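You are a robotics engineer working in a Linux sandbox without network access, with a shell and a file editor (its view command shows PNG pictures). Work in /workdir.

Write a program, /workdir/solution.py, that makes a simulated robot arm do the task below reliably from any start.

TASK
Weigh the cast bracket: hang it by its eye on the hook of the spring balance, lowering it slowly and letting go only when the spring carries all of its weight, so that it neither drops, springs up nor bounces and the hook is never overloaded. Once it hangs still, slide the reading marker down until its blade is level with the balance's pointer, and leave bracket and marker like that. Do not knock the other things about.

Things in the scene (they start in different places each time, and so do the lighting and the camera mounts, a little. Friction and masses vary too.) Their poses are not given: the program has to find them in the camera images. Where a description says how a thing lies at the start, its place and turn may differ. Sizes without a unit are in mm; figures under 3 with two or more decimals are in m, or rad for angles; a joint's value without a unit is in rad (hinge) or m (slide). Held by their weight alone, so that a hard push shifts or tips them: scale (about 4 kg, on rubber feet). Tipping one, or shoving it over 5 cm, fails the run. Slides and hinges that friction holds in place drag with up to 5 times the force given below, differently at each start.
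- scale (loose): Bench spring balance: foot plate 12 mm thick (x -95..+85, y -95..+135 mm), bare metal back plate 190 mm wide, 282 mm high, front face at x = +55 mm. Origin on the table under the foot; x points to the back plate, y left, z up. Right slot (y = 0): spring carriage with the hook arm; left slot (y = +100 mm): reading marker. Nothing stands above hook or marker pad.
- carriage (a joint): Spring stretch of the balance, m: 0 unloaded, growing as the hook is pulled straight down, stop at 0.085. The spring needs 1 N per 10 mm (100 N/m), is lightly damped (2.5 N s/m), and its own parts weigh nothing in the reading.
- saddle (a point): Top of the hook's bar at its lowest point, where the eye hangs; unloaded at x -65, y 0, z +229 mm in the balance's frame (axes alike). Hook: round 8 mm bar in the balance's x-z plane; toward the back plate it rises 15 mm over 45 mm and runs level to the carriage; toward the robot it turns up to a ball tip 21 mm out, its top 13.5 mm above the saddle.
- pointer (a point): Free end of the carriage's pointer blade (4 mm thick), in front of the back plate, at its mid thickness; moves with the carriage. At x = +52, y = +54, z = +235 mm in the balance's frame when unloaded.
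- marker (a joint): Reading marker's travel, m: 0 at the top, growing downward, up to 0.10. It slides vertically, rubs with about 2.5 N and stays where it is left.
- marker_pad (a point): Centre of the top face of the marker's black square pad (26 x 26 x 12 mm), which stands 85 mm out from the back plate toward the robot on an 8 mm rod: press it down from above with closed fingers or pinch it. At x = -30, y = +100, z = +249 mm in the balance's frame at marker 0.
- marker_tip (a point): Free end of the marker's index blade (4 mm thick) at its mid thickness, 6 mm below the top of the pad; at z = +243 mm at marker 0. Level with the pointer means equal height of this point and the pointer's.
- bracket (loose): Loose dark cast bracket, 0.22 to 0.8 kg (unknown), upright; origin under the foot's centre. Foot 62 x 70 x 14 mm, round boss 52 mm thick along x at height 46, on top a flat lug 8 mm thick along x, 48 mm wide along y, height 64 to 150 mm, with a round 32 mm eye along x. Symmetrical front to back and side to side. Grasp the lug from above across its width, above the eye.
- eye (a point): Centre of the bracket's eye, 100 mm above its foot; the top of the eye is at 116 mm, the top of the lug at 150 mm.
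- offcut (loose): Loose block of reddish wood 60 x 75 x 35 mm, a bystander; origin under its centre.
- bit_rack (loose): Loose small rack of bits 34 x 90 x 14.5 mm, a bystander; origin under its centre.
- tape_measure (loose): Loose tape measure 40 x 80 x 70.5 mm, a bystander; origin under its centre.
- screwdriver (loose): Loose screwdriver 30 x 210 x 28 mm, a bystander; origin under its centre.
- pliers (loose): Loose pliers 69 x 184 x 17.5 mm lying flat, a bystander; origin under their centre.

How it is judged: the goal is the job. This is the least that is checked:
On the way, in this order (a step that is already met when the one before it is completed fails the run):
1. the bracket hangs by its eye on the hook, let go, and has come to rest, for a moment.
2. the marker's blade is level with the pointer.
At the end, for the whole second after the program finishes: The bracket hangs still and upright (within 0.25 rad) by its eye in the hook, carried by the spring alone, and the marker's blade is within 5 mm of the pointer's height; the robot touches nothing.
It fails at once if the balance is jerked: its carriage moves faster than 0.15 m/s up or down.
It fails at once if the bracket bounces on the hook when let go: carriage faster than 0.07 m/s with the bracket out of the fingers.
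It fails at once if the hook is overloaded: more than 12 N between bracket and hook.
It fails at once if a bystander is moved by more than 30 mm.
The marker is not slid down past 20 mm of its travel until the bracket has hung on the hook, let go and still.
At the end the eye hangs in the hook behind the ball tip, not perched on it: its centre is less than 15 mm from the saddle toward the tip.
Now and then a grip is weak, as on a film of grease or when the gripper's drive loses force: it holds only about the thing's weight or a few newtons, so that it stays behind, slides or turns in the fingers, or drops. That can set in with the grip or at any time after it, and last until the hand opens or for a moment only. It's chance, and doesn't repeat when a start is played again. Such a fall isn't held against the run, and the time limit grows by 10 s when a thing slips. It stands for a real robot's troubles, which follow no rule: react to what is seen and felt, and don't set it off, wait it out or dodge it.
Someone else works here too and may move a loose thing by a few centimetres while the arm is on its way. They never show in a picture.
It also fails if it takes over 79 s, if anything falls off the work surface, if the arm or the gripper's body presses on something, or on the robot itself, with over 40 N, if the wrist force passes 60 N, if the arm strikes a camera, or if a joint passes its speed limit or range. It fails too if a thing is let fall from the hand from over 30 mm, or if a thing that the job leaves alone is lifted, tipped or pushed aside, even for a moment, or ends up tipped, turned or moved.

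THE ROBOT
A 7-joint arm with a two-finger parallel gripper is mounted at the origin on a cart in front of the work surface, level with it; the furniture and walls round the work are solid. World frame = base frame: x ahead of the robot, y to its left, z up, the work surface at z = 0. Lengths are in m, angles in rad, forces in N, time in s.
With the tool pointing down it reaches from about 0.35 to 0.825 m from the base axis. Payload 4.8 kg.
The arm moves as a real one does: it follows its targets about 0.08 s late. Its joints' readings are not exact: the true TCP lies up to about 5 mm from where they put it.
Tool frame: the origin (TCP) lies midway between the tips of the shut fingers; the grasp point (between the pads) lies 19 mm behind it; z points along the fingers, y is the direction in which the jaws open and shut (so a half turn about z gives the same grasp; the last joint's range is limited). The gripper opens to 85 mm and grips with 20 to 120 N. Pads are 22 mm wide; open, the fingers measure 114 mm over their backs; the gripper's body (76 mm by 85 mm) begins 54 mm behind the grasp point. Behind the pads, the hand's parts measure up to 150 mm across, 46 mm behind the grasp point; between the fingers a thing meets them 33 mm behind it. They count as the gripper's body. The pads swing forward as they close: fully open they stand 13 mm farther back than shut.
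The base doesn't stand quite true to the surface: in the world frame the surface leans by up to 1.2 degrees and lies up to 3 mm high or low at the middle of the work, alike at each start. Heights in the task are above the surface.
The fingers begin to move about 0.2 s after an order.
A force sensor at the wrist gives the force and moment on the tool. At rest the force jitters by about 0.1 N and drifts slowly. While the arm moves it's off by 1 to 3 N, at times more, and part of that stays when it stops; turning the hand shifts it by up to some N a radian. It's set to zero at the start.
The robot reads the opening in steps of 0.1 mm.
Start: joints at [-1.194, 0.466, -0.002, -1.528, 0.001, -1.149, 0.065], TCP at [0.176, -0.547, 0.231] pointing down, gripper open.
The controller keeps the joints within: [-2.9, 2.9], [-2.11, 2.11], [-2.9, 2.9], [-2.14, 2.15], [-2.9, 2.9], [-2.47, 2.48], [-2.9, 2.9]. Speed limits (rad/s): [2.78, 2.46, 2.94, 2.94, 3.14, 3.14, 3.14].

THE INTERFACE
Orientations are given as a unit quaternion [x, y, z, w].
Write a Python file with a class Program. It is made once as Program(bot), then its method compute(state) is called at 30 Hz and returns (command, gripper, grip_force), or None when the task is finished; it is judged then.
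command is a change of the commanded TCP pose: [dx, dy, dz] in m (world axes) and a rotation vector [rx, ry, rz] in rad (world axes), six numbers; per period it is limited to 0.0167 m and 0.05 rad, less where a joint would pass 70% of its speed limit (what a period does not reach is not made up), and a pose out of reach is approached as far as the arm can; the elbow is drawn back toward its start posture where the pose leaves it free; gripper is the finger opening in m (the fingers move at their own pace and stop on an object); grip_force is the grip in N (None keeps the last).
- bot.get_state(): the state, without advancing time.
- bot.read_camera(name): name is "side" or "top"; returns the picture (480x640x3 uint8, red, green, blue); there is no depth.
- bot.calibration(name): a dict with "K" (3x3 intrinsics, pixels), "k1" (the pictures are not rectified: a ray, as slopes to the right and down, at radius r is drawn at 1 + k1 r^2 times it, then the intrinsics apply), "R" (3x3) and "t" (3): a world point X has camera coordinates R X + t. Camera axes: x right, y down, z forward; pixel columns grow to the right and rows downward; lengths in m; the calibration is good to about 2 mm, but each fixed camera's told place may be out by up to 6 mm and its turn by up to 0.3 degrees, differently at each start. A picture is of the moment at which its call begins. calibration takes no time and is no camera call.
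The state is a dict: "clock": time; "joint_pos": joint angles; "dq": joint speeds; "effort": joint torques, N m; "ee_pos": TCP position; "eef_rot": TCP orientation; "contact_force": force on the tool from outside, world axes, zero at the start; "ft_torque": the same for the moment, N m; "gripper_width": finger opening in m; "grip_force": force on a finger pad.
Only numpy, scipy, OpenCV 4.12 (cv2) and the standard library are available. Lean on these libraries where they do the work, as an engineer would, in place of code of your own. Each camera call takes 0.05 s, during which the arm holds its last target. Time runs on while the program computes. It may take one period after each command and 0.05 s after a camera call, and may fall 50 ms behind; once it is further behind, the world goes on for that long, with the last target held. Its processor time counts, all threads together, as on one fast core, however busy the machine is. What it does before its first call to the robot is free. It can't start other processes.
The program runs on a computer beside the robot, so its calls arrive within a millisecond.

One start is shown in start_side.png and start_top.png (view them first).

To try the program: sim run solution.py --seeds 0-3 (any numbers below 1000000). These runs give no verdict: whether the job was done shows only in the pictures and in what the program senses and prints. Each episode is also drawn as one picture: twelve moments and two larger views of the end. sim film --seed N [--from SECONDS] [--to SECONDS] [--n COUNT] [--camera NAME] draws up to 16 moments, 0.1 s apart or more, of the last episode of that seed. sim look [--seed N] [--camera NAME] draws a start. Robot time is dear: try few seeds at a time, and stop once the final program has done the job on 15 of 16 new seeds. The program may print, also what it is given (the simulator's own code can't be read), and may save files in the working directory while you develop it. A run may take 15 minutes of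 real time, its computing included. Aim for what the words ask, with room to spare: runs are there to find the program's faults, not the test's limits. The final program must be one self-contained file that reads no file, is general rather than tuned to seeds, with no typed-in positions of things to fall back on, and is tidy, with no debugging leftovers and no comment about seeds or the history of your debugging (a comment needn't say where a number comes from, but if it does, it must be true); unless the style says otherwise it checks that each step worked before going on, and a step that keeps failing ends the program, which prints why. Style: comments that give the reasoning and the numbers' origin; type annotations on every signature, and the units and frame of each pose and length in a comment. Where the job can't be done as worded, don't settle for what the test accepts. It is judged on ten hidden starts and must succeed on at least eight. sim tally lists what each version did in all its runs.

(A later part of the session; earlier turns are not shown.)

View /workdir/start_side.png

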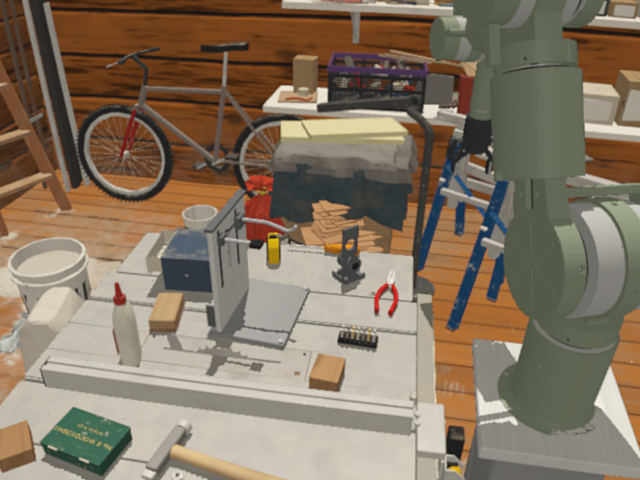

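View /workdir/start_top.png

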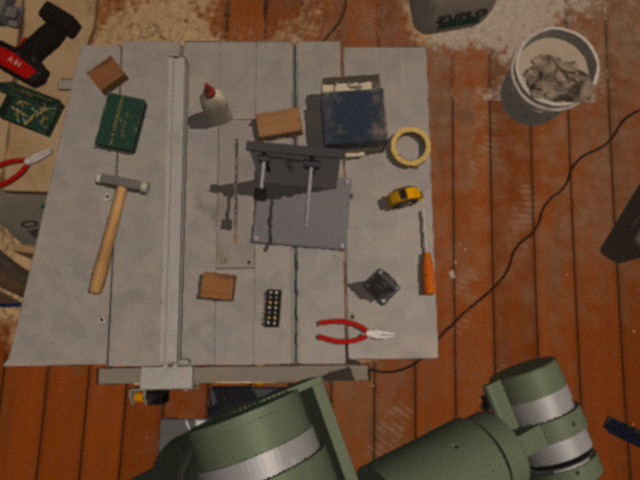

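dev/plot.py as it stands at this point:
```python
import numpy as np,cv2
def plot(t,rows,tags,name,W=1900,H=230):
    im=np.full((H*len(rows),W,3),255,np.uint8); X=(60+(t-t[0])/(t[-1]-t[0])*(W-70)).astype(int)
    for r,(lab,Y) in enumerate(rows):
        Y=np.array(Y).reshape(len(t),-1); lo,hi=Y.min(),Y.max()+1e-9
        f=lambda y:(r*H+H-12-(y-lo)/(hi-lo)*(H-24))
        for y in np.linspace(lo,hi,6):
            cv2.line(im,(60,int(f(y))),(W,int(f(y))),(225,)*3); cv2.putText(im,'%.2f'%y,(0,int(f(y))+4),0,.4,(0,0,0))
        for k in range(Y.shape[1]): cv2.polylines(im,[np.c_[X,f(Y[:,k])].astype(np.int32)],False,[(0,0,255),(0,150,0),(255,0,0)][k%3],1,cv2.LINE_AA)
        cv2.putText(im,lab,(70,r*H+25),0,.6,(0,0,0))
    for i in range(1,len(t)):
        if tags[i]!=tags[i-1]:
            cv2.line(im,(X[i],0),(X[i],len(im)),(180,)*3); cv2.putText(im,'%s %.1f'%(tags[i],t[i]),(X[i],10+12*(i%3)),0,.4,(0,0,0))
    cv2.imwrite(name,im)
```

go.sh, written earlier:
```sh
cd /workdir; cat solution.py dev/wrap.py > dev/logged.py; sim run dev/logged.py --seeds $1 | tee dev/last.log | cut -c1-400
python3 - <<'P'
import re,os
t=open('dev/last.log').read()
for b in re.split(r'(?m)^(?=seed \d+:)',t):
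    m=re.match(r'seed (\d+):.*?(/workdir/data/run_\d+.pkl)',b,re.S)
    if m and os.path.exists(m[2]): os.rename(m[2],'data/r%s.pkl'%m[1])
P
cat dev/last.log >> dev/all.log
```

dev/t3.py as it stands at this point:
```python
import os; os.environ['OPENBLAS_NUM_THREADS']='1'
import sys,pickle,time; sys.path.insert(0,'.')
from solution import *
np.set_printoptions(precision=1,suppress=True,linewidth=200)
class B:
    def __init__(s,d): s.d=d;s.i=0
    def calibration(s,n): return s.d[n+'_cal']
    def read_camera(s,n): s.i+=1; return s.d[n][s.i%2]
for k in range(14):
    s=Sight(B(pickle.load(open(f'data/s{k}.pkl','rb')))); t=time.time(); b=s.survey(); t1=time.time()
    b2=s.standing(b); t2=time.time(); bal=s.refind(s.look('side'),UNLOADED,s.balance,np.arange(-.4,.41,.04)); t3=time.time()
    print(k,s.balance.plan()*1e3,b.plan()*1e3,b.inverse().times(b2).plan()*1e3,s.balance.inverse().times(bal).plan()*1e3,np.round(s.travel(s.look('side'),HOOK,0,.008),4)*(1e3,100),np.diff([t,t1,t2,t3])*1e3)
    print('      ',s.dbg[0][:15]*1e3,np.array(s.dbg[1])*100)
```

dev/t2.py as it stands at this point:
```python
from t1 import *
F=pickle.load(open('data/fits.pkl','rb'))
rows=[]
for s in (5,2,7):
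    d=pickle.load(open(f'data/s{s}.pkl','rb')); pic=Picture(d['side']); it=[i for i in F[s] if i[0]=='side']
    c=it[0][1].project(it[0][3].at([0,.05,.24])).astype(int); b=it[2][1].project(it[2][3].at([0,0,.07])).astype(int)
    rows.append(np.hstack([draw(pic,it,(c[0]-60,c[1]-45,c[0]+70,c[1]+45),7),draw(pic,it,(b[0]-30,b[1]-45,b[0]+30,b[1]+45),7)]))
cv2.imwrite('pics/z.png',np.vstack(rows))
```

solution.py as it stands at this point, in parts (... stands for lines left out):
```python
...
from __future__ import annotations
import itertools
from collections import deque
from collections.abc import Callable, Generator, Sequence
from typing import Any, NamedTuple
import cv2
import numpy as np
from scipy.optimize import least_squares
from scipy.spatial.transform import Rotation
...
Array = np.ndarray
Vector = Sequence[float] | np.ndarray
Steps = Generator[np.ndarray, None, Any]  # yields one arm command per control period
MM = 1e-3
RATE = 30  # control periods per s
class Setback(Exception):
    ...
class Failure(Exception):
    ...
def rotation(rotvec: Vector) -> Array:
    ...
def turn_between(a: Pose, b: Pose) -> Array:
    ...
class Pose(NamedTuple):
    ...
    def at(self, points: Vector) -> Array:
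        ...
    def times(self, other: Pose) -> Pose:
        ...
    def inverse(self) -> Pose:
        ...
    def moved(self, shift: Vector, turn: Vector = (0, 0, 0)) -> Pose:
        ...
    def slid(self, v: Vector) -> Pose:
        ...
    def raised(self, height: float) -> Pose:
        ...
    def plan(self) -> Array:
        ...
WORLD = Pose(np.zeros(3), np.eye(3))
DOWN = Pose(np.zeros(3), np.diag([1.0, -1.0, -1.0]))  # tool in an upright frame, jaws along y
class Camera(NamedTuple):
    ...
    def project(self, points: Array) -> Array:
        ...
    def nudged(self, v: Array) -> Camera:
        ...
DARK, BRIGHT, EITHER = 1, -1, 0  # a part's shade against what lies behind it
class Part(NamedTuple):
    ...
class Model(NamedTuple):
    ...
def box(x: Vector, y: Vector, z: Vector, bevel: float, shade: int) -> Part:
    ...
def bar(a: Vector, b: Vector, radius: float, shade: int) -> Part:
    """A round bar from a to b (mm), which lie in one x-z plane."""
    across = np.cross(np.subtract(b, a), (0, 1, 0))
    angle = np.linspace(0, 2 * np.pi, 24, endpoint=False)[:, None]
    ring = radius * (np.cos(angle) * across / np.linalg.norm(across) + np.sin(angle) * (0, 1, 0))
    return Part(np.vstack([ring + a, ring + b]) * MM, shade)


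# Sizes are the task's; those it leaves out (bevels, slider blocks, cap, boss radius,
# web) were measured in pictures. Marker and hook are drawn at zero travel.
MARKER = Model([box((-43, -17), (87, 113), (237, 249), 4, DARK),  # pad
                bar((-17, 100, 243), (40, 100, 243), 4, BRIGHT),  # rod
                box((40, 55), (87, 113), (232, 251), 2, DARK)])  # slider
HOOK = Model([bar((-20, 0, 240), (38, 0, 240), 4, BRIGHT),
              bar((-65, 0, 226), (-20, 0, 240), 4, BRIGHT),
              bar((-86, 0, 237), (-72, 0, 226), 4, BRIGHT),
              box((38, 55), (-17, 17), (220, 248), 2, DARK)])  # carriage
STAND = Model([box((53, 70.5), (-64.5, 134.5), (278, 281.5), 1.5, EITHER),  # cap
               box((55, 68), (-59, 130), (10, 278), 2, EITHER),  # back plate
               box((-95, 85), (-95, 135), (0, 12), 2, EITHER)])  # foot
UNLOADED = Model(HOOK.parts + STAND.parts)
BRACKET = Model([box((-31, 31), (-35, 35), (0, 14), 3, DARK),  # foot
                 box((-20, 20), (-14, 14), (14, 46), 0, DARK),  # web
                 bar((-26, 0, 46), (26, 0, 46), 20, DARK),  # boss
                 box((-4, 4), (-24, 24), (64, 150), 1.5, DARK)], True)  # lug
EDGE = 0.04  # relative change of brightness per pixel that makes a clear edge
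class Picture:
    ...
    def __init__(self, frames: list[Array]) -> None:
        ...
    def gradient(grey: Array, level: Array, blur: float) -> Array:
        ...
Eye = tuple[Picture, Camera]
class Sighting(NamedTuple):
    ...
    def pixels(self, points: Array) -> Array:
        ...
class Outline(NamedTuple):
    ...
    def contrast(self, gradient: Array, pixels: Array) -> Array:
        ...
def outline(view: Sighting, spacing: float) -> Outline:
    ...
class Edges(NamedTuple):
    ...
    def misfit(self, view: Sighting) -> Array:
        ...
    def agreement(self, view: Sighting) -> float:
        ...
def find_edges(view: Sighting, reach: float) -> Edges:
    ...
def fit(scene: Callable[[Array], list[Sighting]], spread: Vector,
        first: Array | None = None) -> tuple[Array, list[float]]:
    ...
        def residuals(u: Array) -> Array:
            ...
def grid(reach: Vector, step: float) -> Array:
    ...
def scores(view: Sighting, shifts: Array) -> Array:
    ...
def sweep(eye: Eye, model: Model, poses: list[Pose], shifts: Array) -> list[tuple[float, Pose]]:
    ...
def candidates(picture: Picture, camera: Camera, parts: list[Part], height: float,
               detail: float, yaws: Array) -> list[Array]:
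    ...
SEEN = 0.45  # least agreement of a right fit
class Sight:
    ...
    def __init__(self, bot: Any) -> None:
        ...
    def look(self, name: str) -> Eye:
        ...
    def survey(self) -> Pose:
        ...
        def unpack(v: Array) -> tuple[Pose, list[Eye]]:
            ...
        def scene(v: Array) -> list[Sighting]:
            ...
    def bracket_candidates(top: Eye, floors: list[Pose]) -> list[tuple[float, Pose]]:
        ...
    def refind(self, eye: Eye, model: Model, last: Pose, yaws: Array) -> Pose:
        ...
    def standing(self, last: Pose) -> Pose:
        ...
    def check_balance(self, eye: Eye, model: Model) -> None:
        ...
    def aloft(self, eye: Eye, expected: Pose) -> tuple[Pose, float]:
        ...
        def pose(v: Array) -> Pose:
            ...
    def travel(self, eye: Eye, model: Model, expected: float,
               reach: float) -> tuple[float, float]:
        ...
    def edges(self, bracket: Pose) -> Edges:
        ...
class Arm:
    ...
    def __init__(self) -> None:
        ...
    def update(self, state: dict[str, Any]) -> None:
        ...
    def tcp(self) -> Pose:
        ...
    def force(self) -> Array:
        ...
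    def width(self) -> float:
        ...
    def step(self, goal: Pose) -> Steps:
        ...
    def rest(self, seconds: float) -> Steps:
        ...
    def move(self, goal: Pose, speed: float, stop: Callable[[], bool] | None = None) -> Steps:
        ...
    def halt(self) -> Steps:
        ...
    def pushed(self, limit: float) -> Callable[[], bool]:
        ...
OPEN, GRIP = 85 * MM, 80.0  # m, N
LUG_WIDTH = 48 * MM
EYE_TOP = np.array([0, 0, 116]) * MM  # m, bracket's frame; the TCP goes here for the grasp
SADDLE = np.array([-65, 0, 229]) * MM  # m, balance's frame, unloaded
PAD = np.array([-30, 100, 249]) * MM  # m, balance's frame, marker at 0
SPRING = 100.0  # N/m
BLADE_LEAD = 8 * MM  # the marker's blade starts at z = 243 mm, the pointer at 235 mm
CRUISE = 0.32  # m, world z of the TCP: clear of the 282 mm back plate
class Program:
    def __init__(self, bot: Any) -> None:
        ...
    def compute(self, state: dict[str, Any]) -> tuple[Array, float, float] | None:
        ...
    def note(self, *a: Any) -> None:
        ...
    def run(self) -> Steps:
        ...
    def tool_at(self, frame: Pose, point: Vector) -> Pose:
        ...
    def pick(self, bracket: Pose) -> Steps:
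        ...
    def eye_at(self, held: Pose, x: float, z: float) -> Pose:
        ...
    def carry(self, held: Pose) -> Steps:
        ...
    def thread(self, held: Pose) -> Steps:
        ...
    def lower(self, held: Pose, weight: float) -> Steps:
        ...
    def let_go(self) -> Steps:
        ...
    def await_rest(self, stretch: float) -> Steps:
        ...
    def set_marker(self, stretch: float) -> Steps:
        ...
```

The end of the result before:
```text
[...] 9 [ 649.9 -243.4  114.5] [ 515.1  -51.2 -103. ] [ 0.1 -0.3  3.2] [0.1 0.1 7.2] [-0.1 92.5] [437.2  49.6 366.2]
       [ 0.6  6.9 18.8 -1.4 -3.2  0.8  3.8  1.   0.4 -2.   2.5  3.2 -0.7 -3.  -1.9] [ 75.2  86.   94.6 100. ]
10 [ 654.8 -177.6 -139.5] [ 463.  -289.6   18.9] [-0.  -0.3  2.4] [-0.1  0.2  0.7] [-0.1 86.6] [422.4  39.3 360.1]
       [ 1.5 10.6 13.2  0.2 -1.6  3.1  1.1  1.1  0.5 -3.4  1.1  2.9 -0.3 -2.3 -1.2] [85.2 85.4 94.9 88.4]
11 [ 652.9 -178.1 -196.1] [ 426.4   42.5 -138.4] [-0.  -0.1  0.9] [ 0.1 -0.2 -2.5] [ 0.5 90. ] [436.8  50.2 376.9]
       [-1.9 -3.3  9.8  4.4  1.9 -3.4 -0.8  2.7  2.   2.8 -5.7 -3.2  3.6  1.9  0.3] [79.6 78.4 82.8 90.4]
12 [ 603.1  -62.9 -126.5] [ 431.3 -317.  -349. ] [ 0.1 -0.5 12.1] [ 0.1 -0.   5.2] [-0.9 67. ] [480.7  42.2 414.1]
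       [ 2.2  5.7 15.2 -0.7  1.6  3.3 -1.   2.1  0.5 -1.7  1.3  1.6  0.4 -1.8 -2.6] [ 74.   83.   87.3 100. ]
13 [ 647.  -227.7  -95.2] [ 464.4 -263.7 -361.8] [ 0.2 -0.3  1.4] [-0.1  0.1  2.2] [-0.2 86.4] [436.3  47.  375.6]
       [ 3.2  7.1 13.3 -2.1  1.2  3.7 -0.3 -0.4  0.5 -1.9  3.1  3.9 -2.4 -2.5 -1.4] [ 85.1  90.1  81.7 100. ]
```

```bash
cd /workdir; cat > dev/dr.py <<'E'
import os; os.environ['OPENBLAS_NUM_THREADS']='1'
import sys,pickle,time; sys.path.insert(0,'.'); sys.path.insert(0,'dev')
from solution import *
np.set_printoptions(precision=1,suppress=True,linewidth=200)
class B:
    def __init__(s,d): s.d=d;s.i=0
    def calibration(s,n): return s.d[n+'_cal']
    def read_camera(s,n): s.i+=1; return s.d[n][s.i%2]
def draw(eye,things,c,w,h,z=5):
    box=np.array([c[0]-w,c[1]-h,c[0]+w,c[1]+h]).astype(int)
    im=cv2.resize(eye[0].rgb[box[1]:box[3],box[0]:box[2],::-1].astype(np.uint8),None,fx=z,fy=z,interpolation=cv2.INTER_CUBIC)
    for m,p in things:
        v=Sighting(*eye,m,p)
        for q in v.pixels(outline(v,2).points): cv2.circle(im,tuple(np.round((q-box[:2]+.5)*z-.5).astype(int)),1,(0,255,0),-1)
    return im
E
python3 - <<'E'
exec(open('dev/dr.py').read())
rows=[]
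for k in (6,11):
    s=Sight(B(pickle.load(open(f'data/s{k}.pkl','rb')))); b=s.survey()
    rows.append(np.hstack([draw(e,[(UNLOADED,s.balance),(BRACKET,b)],e[1].project((s.balance.p+b.p)/2+(0.02,0,.1)),100,100,4) for e in (s.look('side'),s.look('top'))]))
cv2.imwrite('pics/z.png',np.vstack(rows))
E
```

View /workdir/pics/z.png

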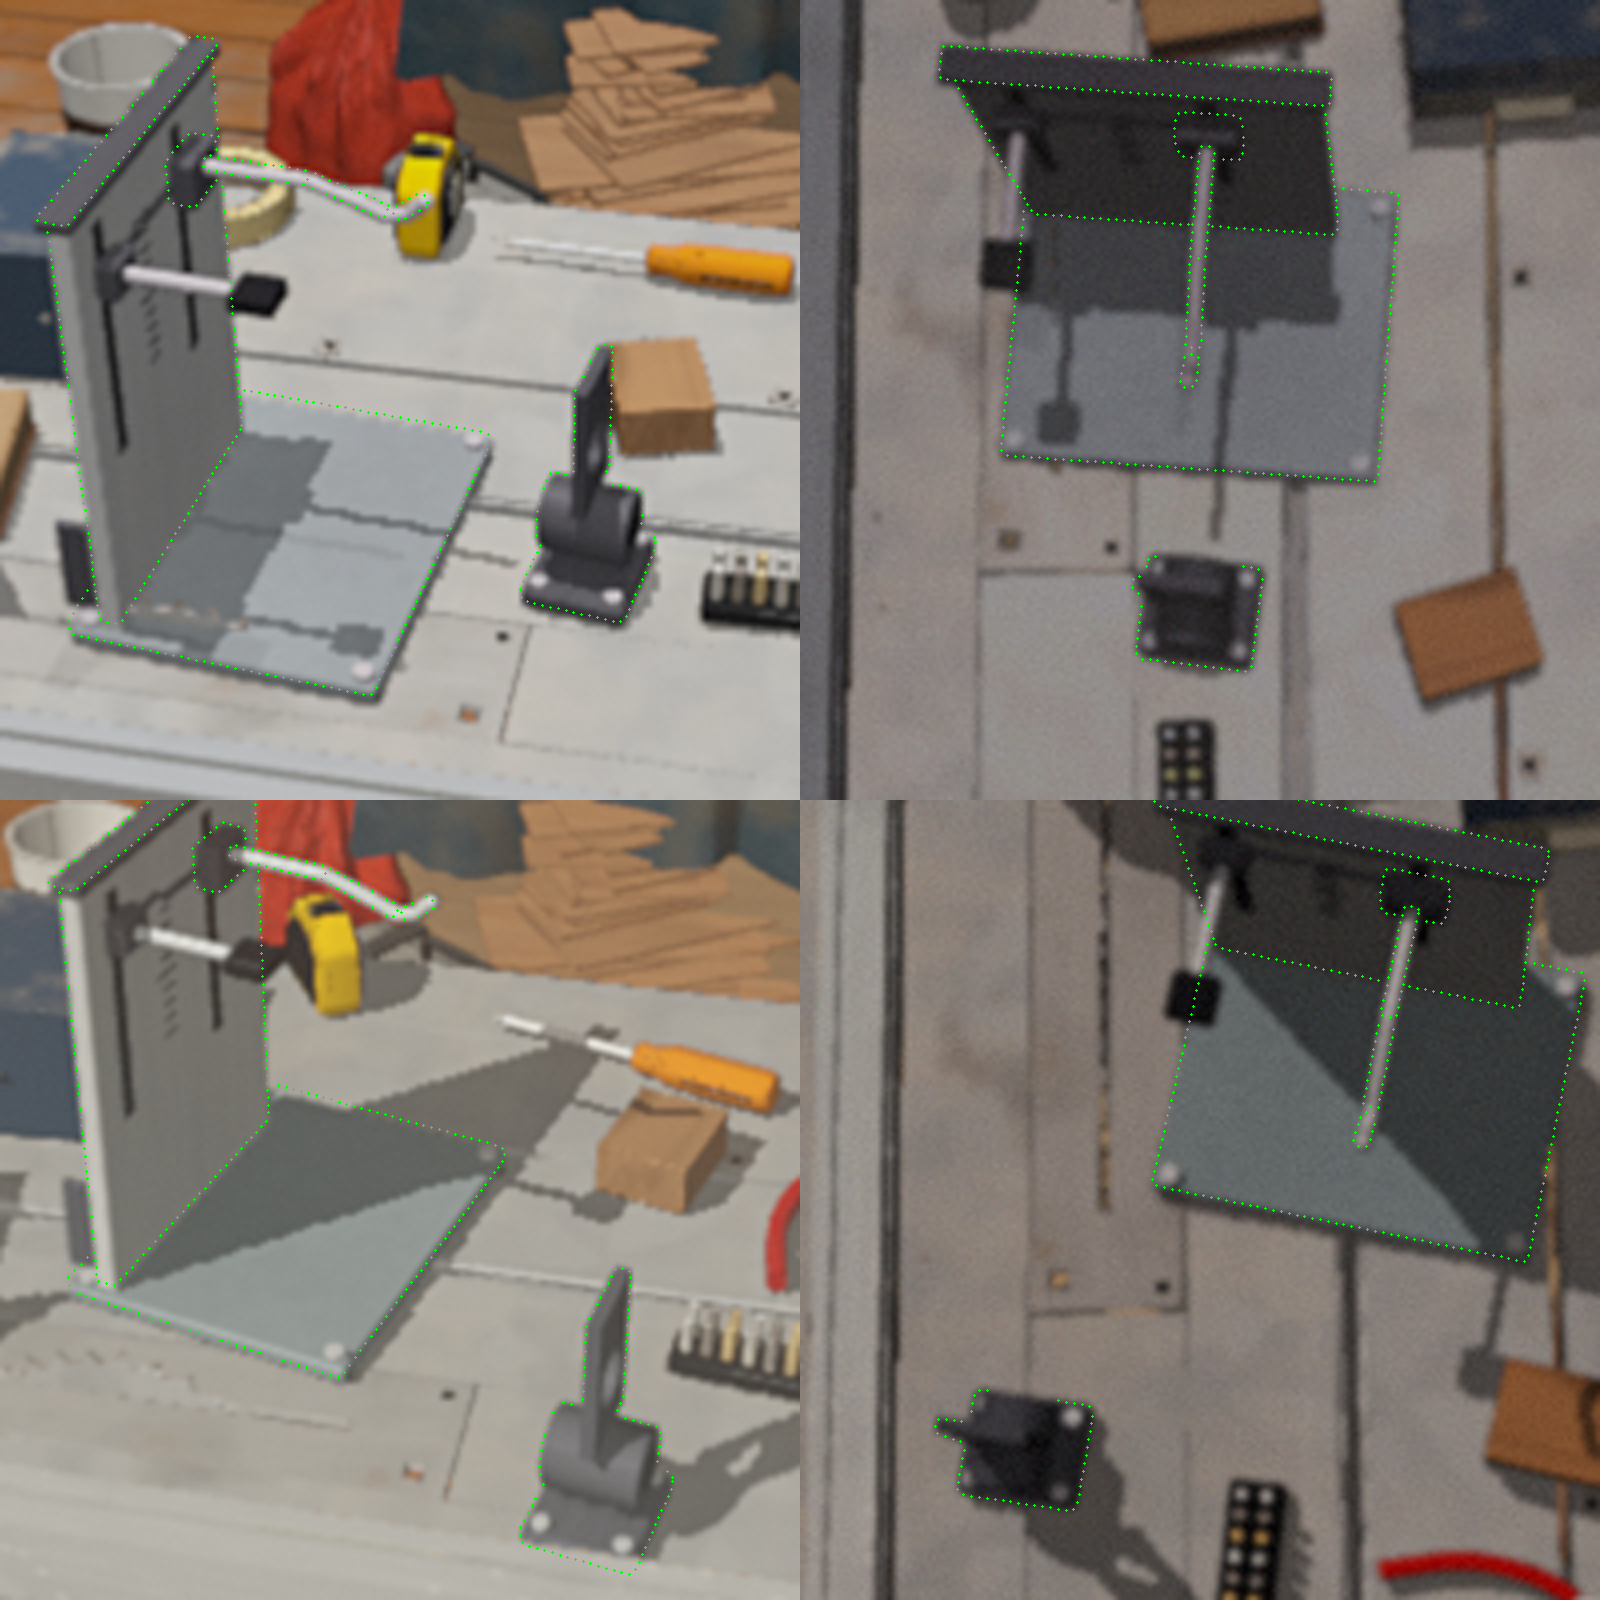

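```bash
cd /workdir; sed -i 's/(0, 12), 2, EITHER)/(0, 12), 2, DARK)/' solution.py; python3 dev/t3.py
```

```text
0 [ 684.9 -123.7 -196.6] [ 515.6 -299.1  220.3] [ 0.  -0.7  0.5] [0.  0.2 2.5] [ 0.  81.9] [485.7  43.4 382. ]
       [ 1.3  0.3 18.  -2.1 -3.3  1.   3.   0.4 -0.1 -2.1  3.4  4.8 -0.9 -2.3 -1.8] [80.1 80.  78.8 88.9]
1 [671.7 -56.5 181.5] [ 444.8 -153.9  368.9] [ 0.   0.1 -7.3] [ 0.  -0.   1.1] [-1.4 60. ] [446.1  51.6 421.4]
       [ 2.9  7.7 16.2 -0.5  2.   1.7 -1.1  1.  -1.1 -0.3  1.1  3.7  0.9 -0.3 -0.6] [77.7 82.  96.5 95.7]
2 [ 659.1 -210.8 -165.8] [ 443.3 -133.7 -359.7] [ 0.2 -0.4  1.6] [0.  0.2 3.2] [ 0.  83.8] [453.9  41.5 345.5]
       [ 1.9  5.6 10.2  0.1 -2.8  0.9  2.6  2.1  0.1 -2.2  1.3  6.1  0.  -2.2 -1.8] [81.  74.2 93.3 88.1]
3 [ 648.2 -109.2   35.4] [ 485.5 -200.5 -154.4] [-0.2  0.6 11.8] [ 0.1 -0.1  1.1] [-0.4 82. ] [450.3  47.4 410.7]
       [ 3.8  3.4 13.  -0.3  2.3  5.2 -1.   0.7 -1.  -3.   1.5  3.6 -0.2 -3.5 -0.2] [ 87.8  81.5  98.8 100. ]
4 [ 690.6 -162.1 -171.1] [ 461.2 -237.5 -279.8] [-0.  -0.1 11.9] [0.1 0.1 4. ] [ 0.  83.8] [441.1  42.6 381.3]
       [ 1.1  5.4 13.7  1.4 -1.2  0.5  1.1  2.6  1.1 -1.4 -0.5  3.4  0.8 -1.1 -1.7] [77.7 81.3 92.9 97.8]
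5 [ 687.6 -134.6  -84.4] [ 525.6  -50.  -695.5] [-0.2  0.1 16.1] [ 0.1 -0.   3.6] [-0.3 78.2] [447.2  49.3 417.3]
       [ 1.7  6.1  7.4 -0.1  0.7  1.8  0.4  1.8  0.4 -1.1  0.7  2.3 -0.1 -1.9 -1.7] [77.9 83.9 83.7 98. ]
6 [660.1 -92.4 -48.1] [481.9 -78.5 -89.4] [0.  0.6 7.5] [ 0.  -0.   0.8] [-1.1 76.1] [468.9  47.9 424.7]
       [ 4.2  3.9 11.2 -0.1  1.1  4.8  0.5  1.1 -1.2 -3.2  1.7  5.8 -0.4 -4.  -0.2] [83.2 86.9 95.6 97.7]
7 [ 660.7  -45.1 -103.7] [ 510.9 -205.8  641.1] [  0.2   0.8 -12.6] [ 0.2 -0.2  3.5] [-1.4 52.2] [475.   48.4 460.4]
       [ 3.2  4.2  9.1  0.4  0.6  3.5  0.   0.8  0.1 -2.7  0.9  4.8 -0.9 -2.1 -0.5] [ 70.6  77.6  96.6 100. ]
8 [ 606.5 -201.2  115.3] [492.8  17.7 -23.3] [0.1 0.2 7.3] [ 0.1 -0.   4.6] [-0.3 85.4] [456.7  48.8 390.3]
       [ 3.3  5.8 14.7 -0.7  3.1  3.3 -2.2  0.3  0.5 -1.   1.5  2.9 -0.8 -1.4 -1. ] [ 84.1  92.5  96.8 100. ]
9 [ 649.9 -243.4  114.8] [ 515.1  -51.2 -103.4] [ 0.1 -0.3  3.3] [-5.1 -1.1 99.5] [-0.1 92.5] [452.5  53.6 392.5]
       [ 0.6  6.8 18.9 -1.4 -3.2  0.8  3.8  0.9  0.5 -2.   2.5  3.3 -0.7 -2.9 -1.9] [ 73.5  86.   94.6 100. ]
10 [ 654.8 -177.6 -139.5] [ 463.  -289.6   19. ] [-0.  -0.3  2.2] [-0.1  0.2  0.7] [-0.1 86.6] [458.8  43.8 392.9]
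       [ 1.5 10.6 13.2  0.2 -1.5  3.1  1.1  1.1  0.5 -3.4  1.1  2.9 -0.3 -2.3 -1.2] [85.2 85.7 94.9 88.4]
11 [ 646.2 -167.6 -190.8] [ 423.7   49.8 -123.6] [ 0.2 -0.9 -1.4] [0.  0.  0.9] [ 0.1 86.6] [511.1  55.5 404.4]
       [ 2.3  4.4 15.5  3.7  1.8  1.7 -0.9  4.2 -0.1 -1.3 -2.9  3.5  3.6 -1.8 -0.5] [77.4 70.8 83.  88.2]
12 [ 603.1  -62.9 -126.6] [ 431.3 -316.9 -348.6] [ 0.1 -0.6 11.9] [0.1 0.  4.5] [-0.9 67. ] [460.6  42.6 447.5]
       [ 2.2  5.4 15.  -0.8  1.7  3.3 -1.   2.1  0.4 -1.7  1.4  1.7  0.5 -1.9 -2.5] [ 73.3  80.4  86.1 100. ]
13 [ 647.  -227.7  -95.3] [ 464.4 -263.6 -361.7] [ 0.2 -0.3  2. ] [-0.1  0.1  2.1] [-0.2 86.4] [468.4  51.2 381.6]
       [ 3.2  7.  13.1 -2.1  1.2  3.7 -0.3 -0.4  0.4 -1.9  3.1  4.  -2.4 -2.6 -1.4] [ 85.1  90.1  81.7 100. ]
```

```bash
cd /workdir; bash dev/go.sh 2-3
```

```text
seed 2: ran (12.41 s, 0.84 s of it while the program computed)
  peaks (forces smoothed over 0.04 s; joint_speed as a share of its limit): {'wrist_N': 23.87, 'joint_speed': 0.24}; upsets: ['bracket was moved 19 mm at 2.2 s']
  printed:
    /workdir/data/run_1799218495376248870.pkl
    2.9 seen [18.7 -2.6 -6.7]
    3.5 seen [  0.    0.2 -19.3]
    4.8 seen [-0.2 -0.1 16.5]
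    6.5 closed [  0.   10.5 -25.2] 0.0463 [  1.5 -10.5 117.1]
    8.2 weight 4.3262
    10.5 aloft [-0.4  0.   6.3] [ 23.8 134.9  15.1] 0.3191
    Stopped: the bracket is not in the hand.
seed 3: ran (35.37 s, 0.83 s of it while the program computed)
  peaks (forces smoothed over 0.04 s; joint_speed as a share of its limit): {'wrist_N': 28.39, 'joint_speed': 0.21}; upsets: ['bracket was moved 25 mm at 1.7 s']
  printed:
    /workdir/data/run_1799218495377267121.pkl
    2.7 seen [-15.8  19.2   9.3]
    3.3 seen [ 0.  -0.2  1.3]
    4.7 seen [ 0.2 -0.3 -2.1]
    6.3 closed [0.5 4.1 0.4] 0.0462 [  0.3  -4.3 117.3]
    8.1 weight 6.3025
    10.3 aloft [-0.4  0.  -1. ] [ 0.4  4.8 10.4] 0.7604
    18.8 relief [ 0.7 -0.3  5.7] (0.054, 0.4) [-65.   -0.6 173.7]
    20.2 relief [ 3.1 -0.2  6.4] (0.0542, 0.3412) [-65.1  -0.5 166.5]
    24.7 hanging [  0.3   0.  -63.2] [-0.6 18.2  9.7] 0.9670 (0.055, 0.3765)
    25.2 sway 0.0461
    29.8 pressed 0.0622 0.0616
    30.6 read 0.0574 0.5758 0.0598 0.4762 0.0104
    32.6 pressed 0.0720 0.0718
    33.5 read 0.0674 0.5152 0.0598 0.4881 0.0004
    33.5 hanging [  0.2   0.  -63.3] [-0.5 18.3  7.7] 0.8901 (0.0598, 0.4762)
    34.1 sway 0.0283
seed 2 drawn, picture: /workdir/pics/film_17_2.png
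seed 3 drawn, picture: /workdir/pics/film_17_3.png
2 run
```

```bash
cd /workdir; cat > dev/show.py <<'E'
exec(open('dev/dr.py').read())
from plot import plot
def load(k):
    d=pickle.load(open(f'data/r{k}.pkl','rb')); d['bal']=Pose(*d['balance']); d['cam']={n:Camera(c[0],c[1],Pose(*c[2])) for n,c in d['cams'].items()}; return d
def curves(d,t0=0,t1=99):
    log=[l for l in d['log'] if t0<=l[1]['clock']<=t1]; g=lambda k:np.array([l[1][k] for l in log]); t=g('clock')
    e=(g('ee_pos')-[l[2][0] for l in log])*1e3
    plot(t,[('Fxy',g('contact_force')[:,:2]),('Fz',np.clip(g('contact_force')[:,2],-10,15)),('M',np.clip(g('ft_torque'),-1,1)),('z',g('ee_pos')[:,2]*1e3),('err',np.clip(e,-6,6)),('w',np.clip(g('gripper_width')*1e3,43,56)),('gf',g('grip_force'))],[l[0] for l in log],'pics/p.png',H=200)
def sheet(d,idx,z=3,cols=4):
    ims=[]
    for i in idx:
        tag,n,st,im=d['shots'][i]; c=d['cam'][n].project(d['bal'].at([-.09,0,.14]))
        a=draw((Picture([im]),None),[],c,80,80,z); cv2.putText(a,'%d %s %.1f'%(i,tag,st['clock']),(5,20),0,.6,(0,255,255),2); ims.append(a)
    while len(ims)%cols: ims.append(ims[0]*0)
    cv2.imwrite('pics/z.png',np.vstack([np.hstack(ims[i:i+cols]) for i in range(0,len(ims),cols)]))
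E
python3 - <<'E'
exec(open('dev/show.py').read())
d=load(2); print([(i,s[0],s[1]) for i,s in enumerate(d['shots'])]); sheet(d,[6,7,8,9]); a=cv2.imread('pics/z.png')
d=load(3); print([(i,s[0],s[1]) for i,s in enumerate(d['shots'])]); curves(d); sheet(d,[7,8,9,12,13,14,21,22]); cv2.imwrite('pics/z.png',np.vstack([a,cv2.imread('pics/z.png')]))
E
```

View /workdir/pics/z.png

View /workdir/pics/p.png

```text
[(0, '', 'side'), (1, '', 'top'), (2, '', 'top'), (3, '', 'top'), (4, 'hover', 'side'), (5, 'hover', 'side'), (6, 'descend', 'side'), (7, 'close', 'side'), (8, 'stage', 'side'), (9, 'stage', 'top'), (10, 'stage', 'top'), (11, 'stage', 'top')]
[(0, '', 'side'), (1, '', 'top'), (2, '', 'top'), (3, '', 'top'), (4, 'hover', 'side'), (5, 'hover', 'side'), (6, 'descend', 'side'), (7, 'close', 'side'), (8, 'stage', 'side'), (9, 'stage', 'top'), (10, 'stage', 'top'), (11, 'stage', 'top'), (12, 'lower', 'side'), (13, 'relief', 'side'), (14, 'away', 'side'), (15, 'hanging', 'side'), (16, 'hanging', 'side'), (17, 'hanging', 'side'), (18, 'hanging', 'side'), (19, 'hanging', 'side'), (20, 'hanging', 'side'), (21, 'pressed', 'side'), (22, 'pressed', 'side'), (23, 'read', 'side'), (24, 'hanging', 'side'), (25, 'hanging', 'side'), (26, 'hanging', 'side'), (27, 'hanging', 'side'), (28, 'hanging', 'side'), (29, 'hanging', 'side')]
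```

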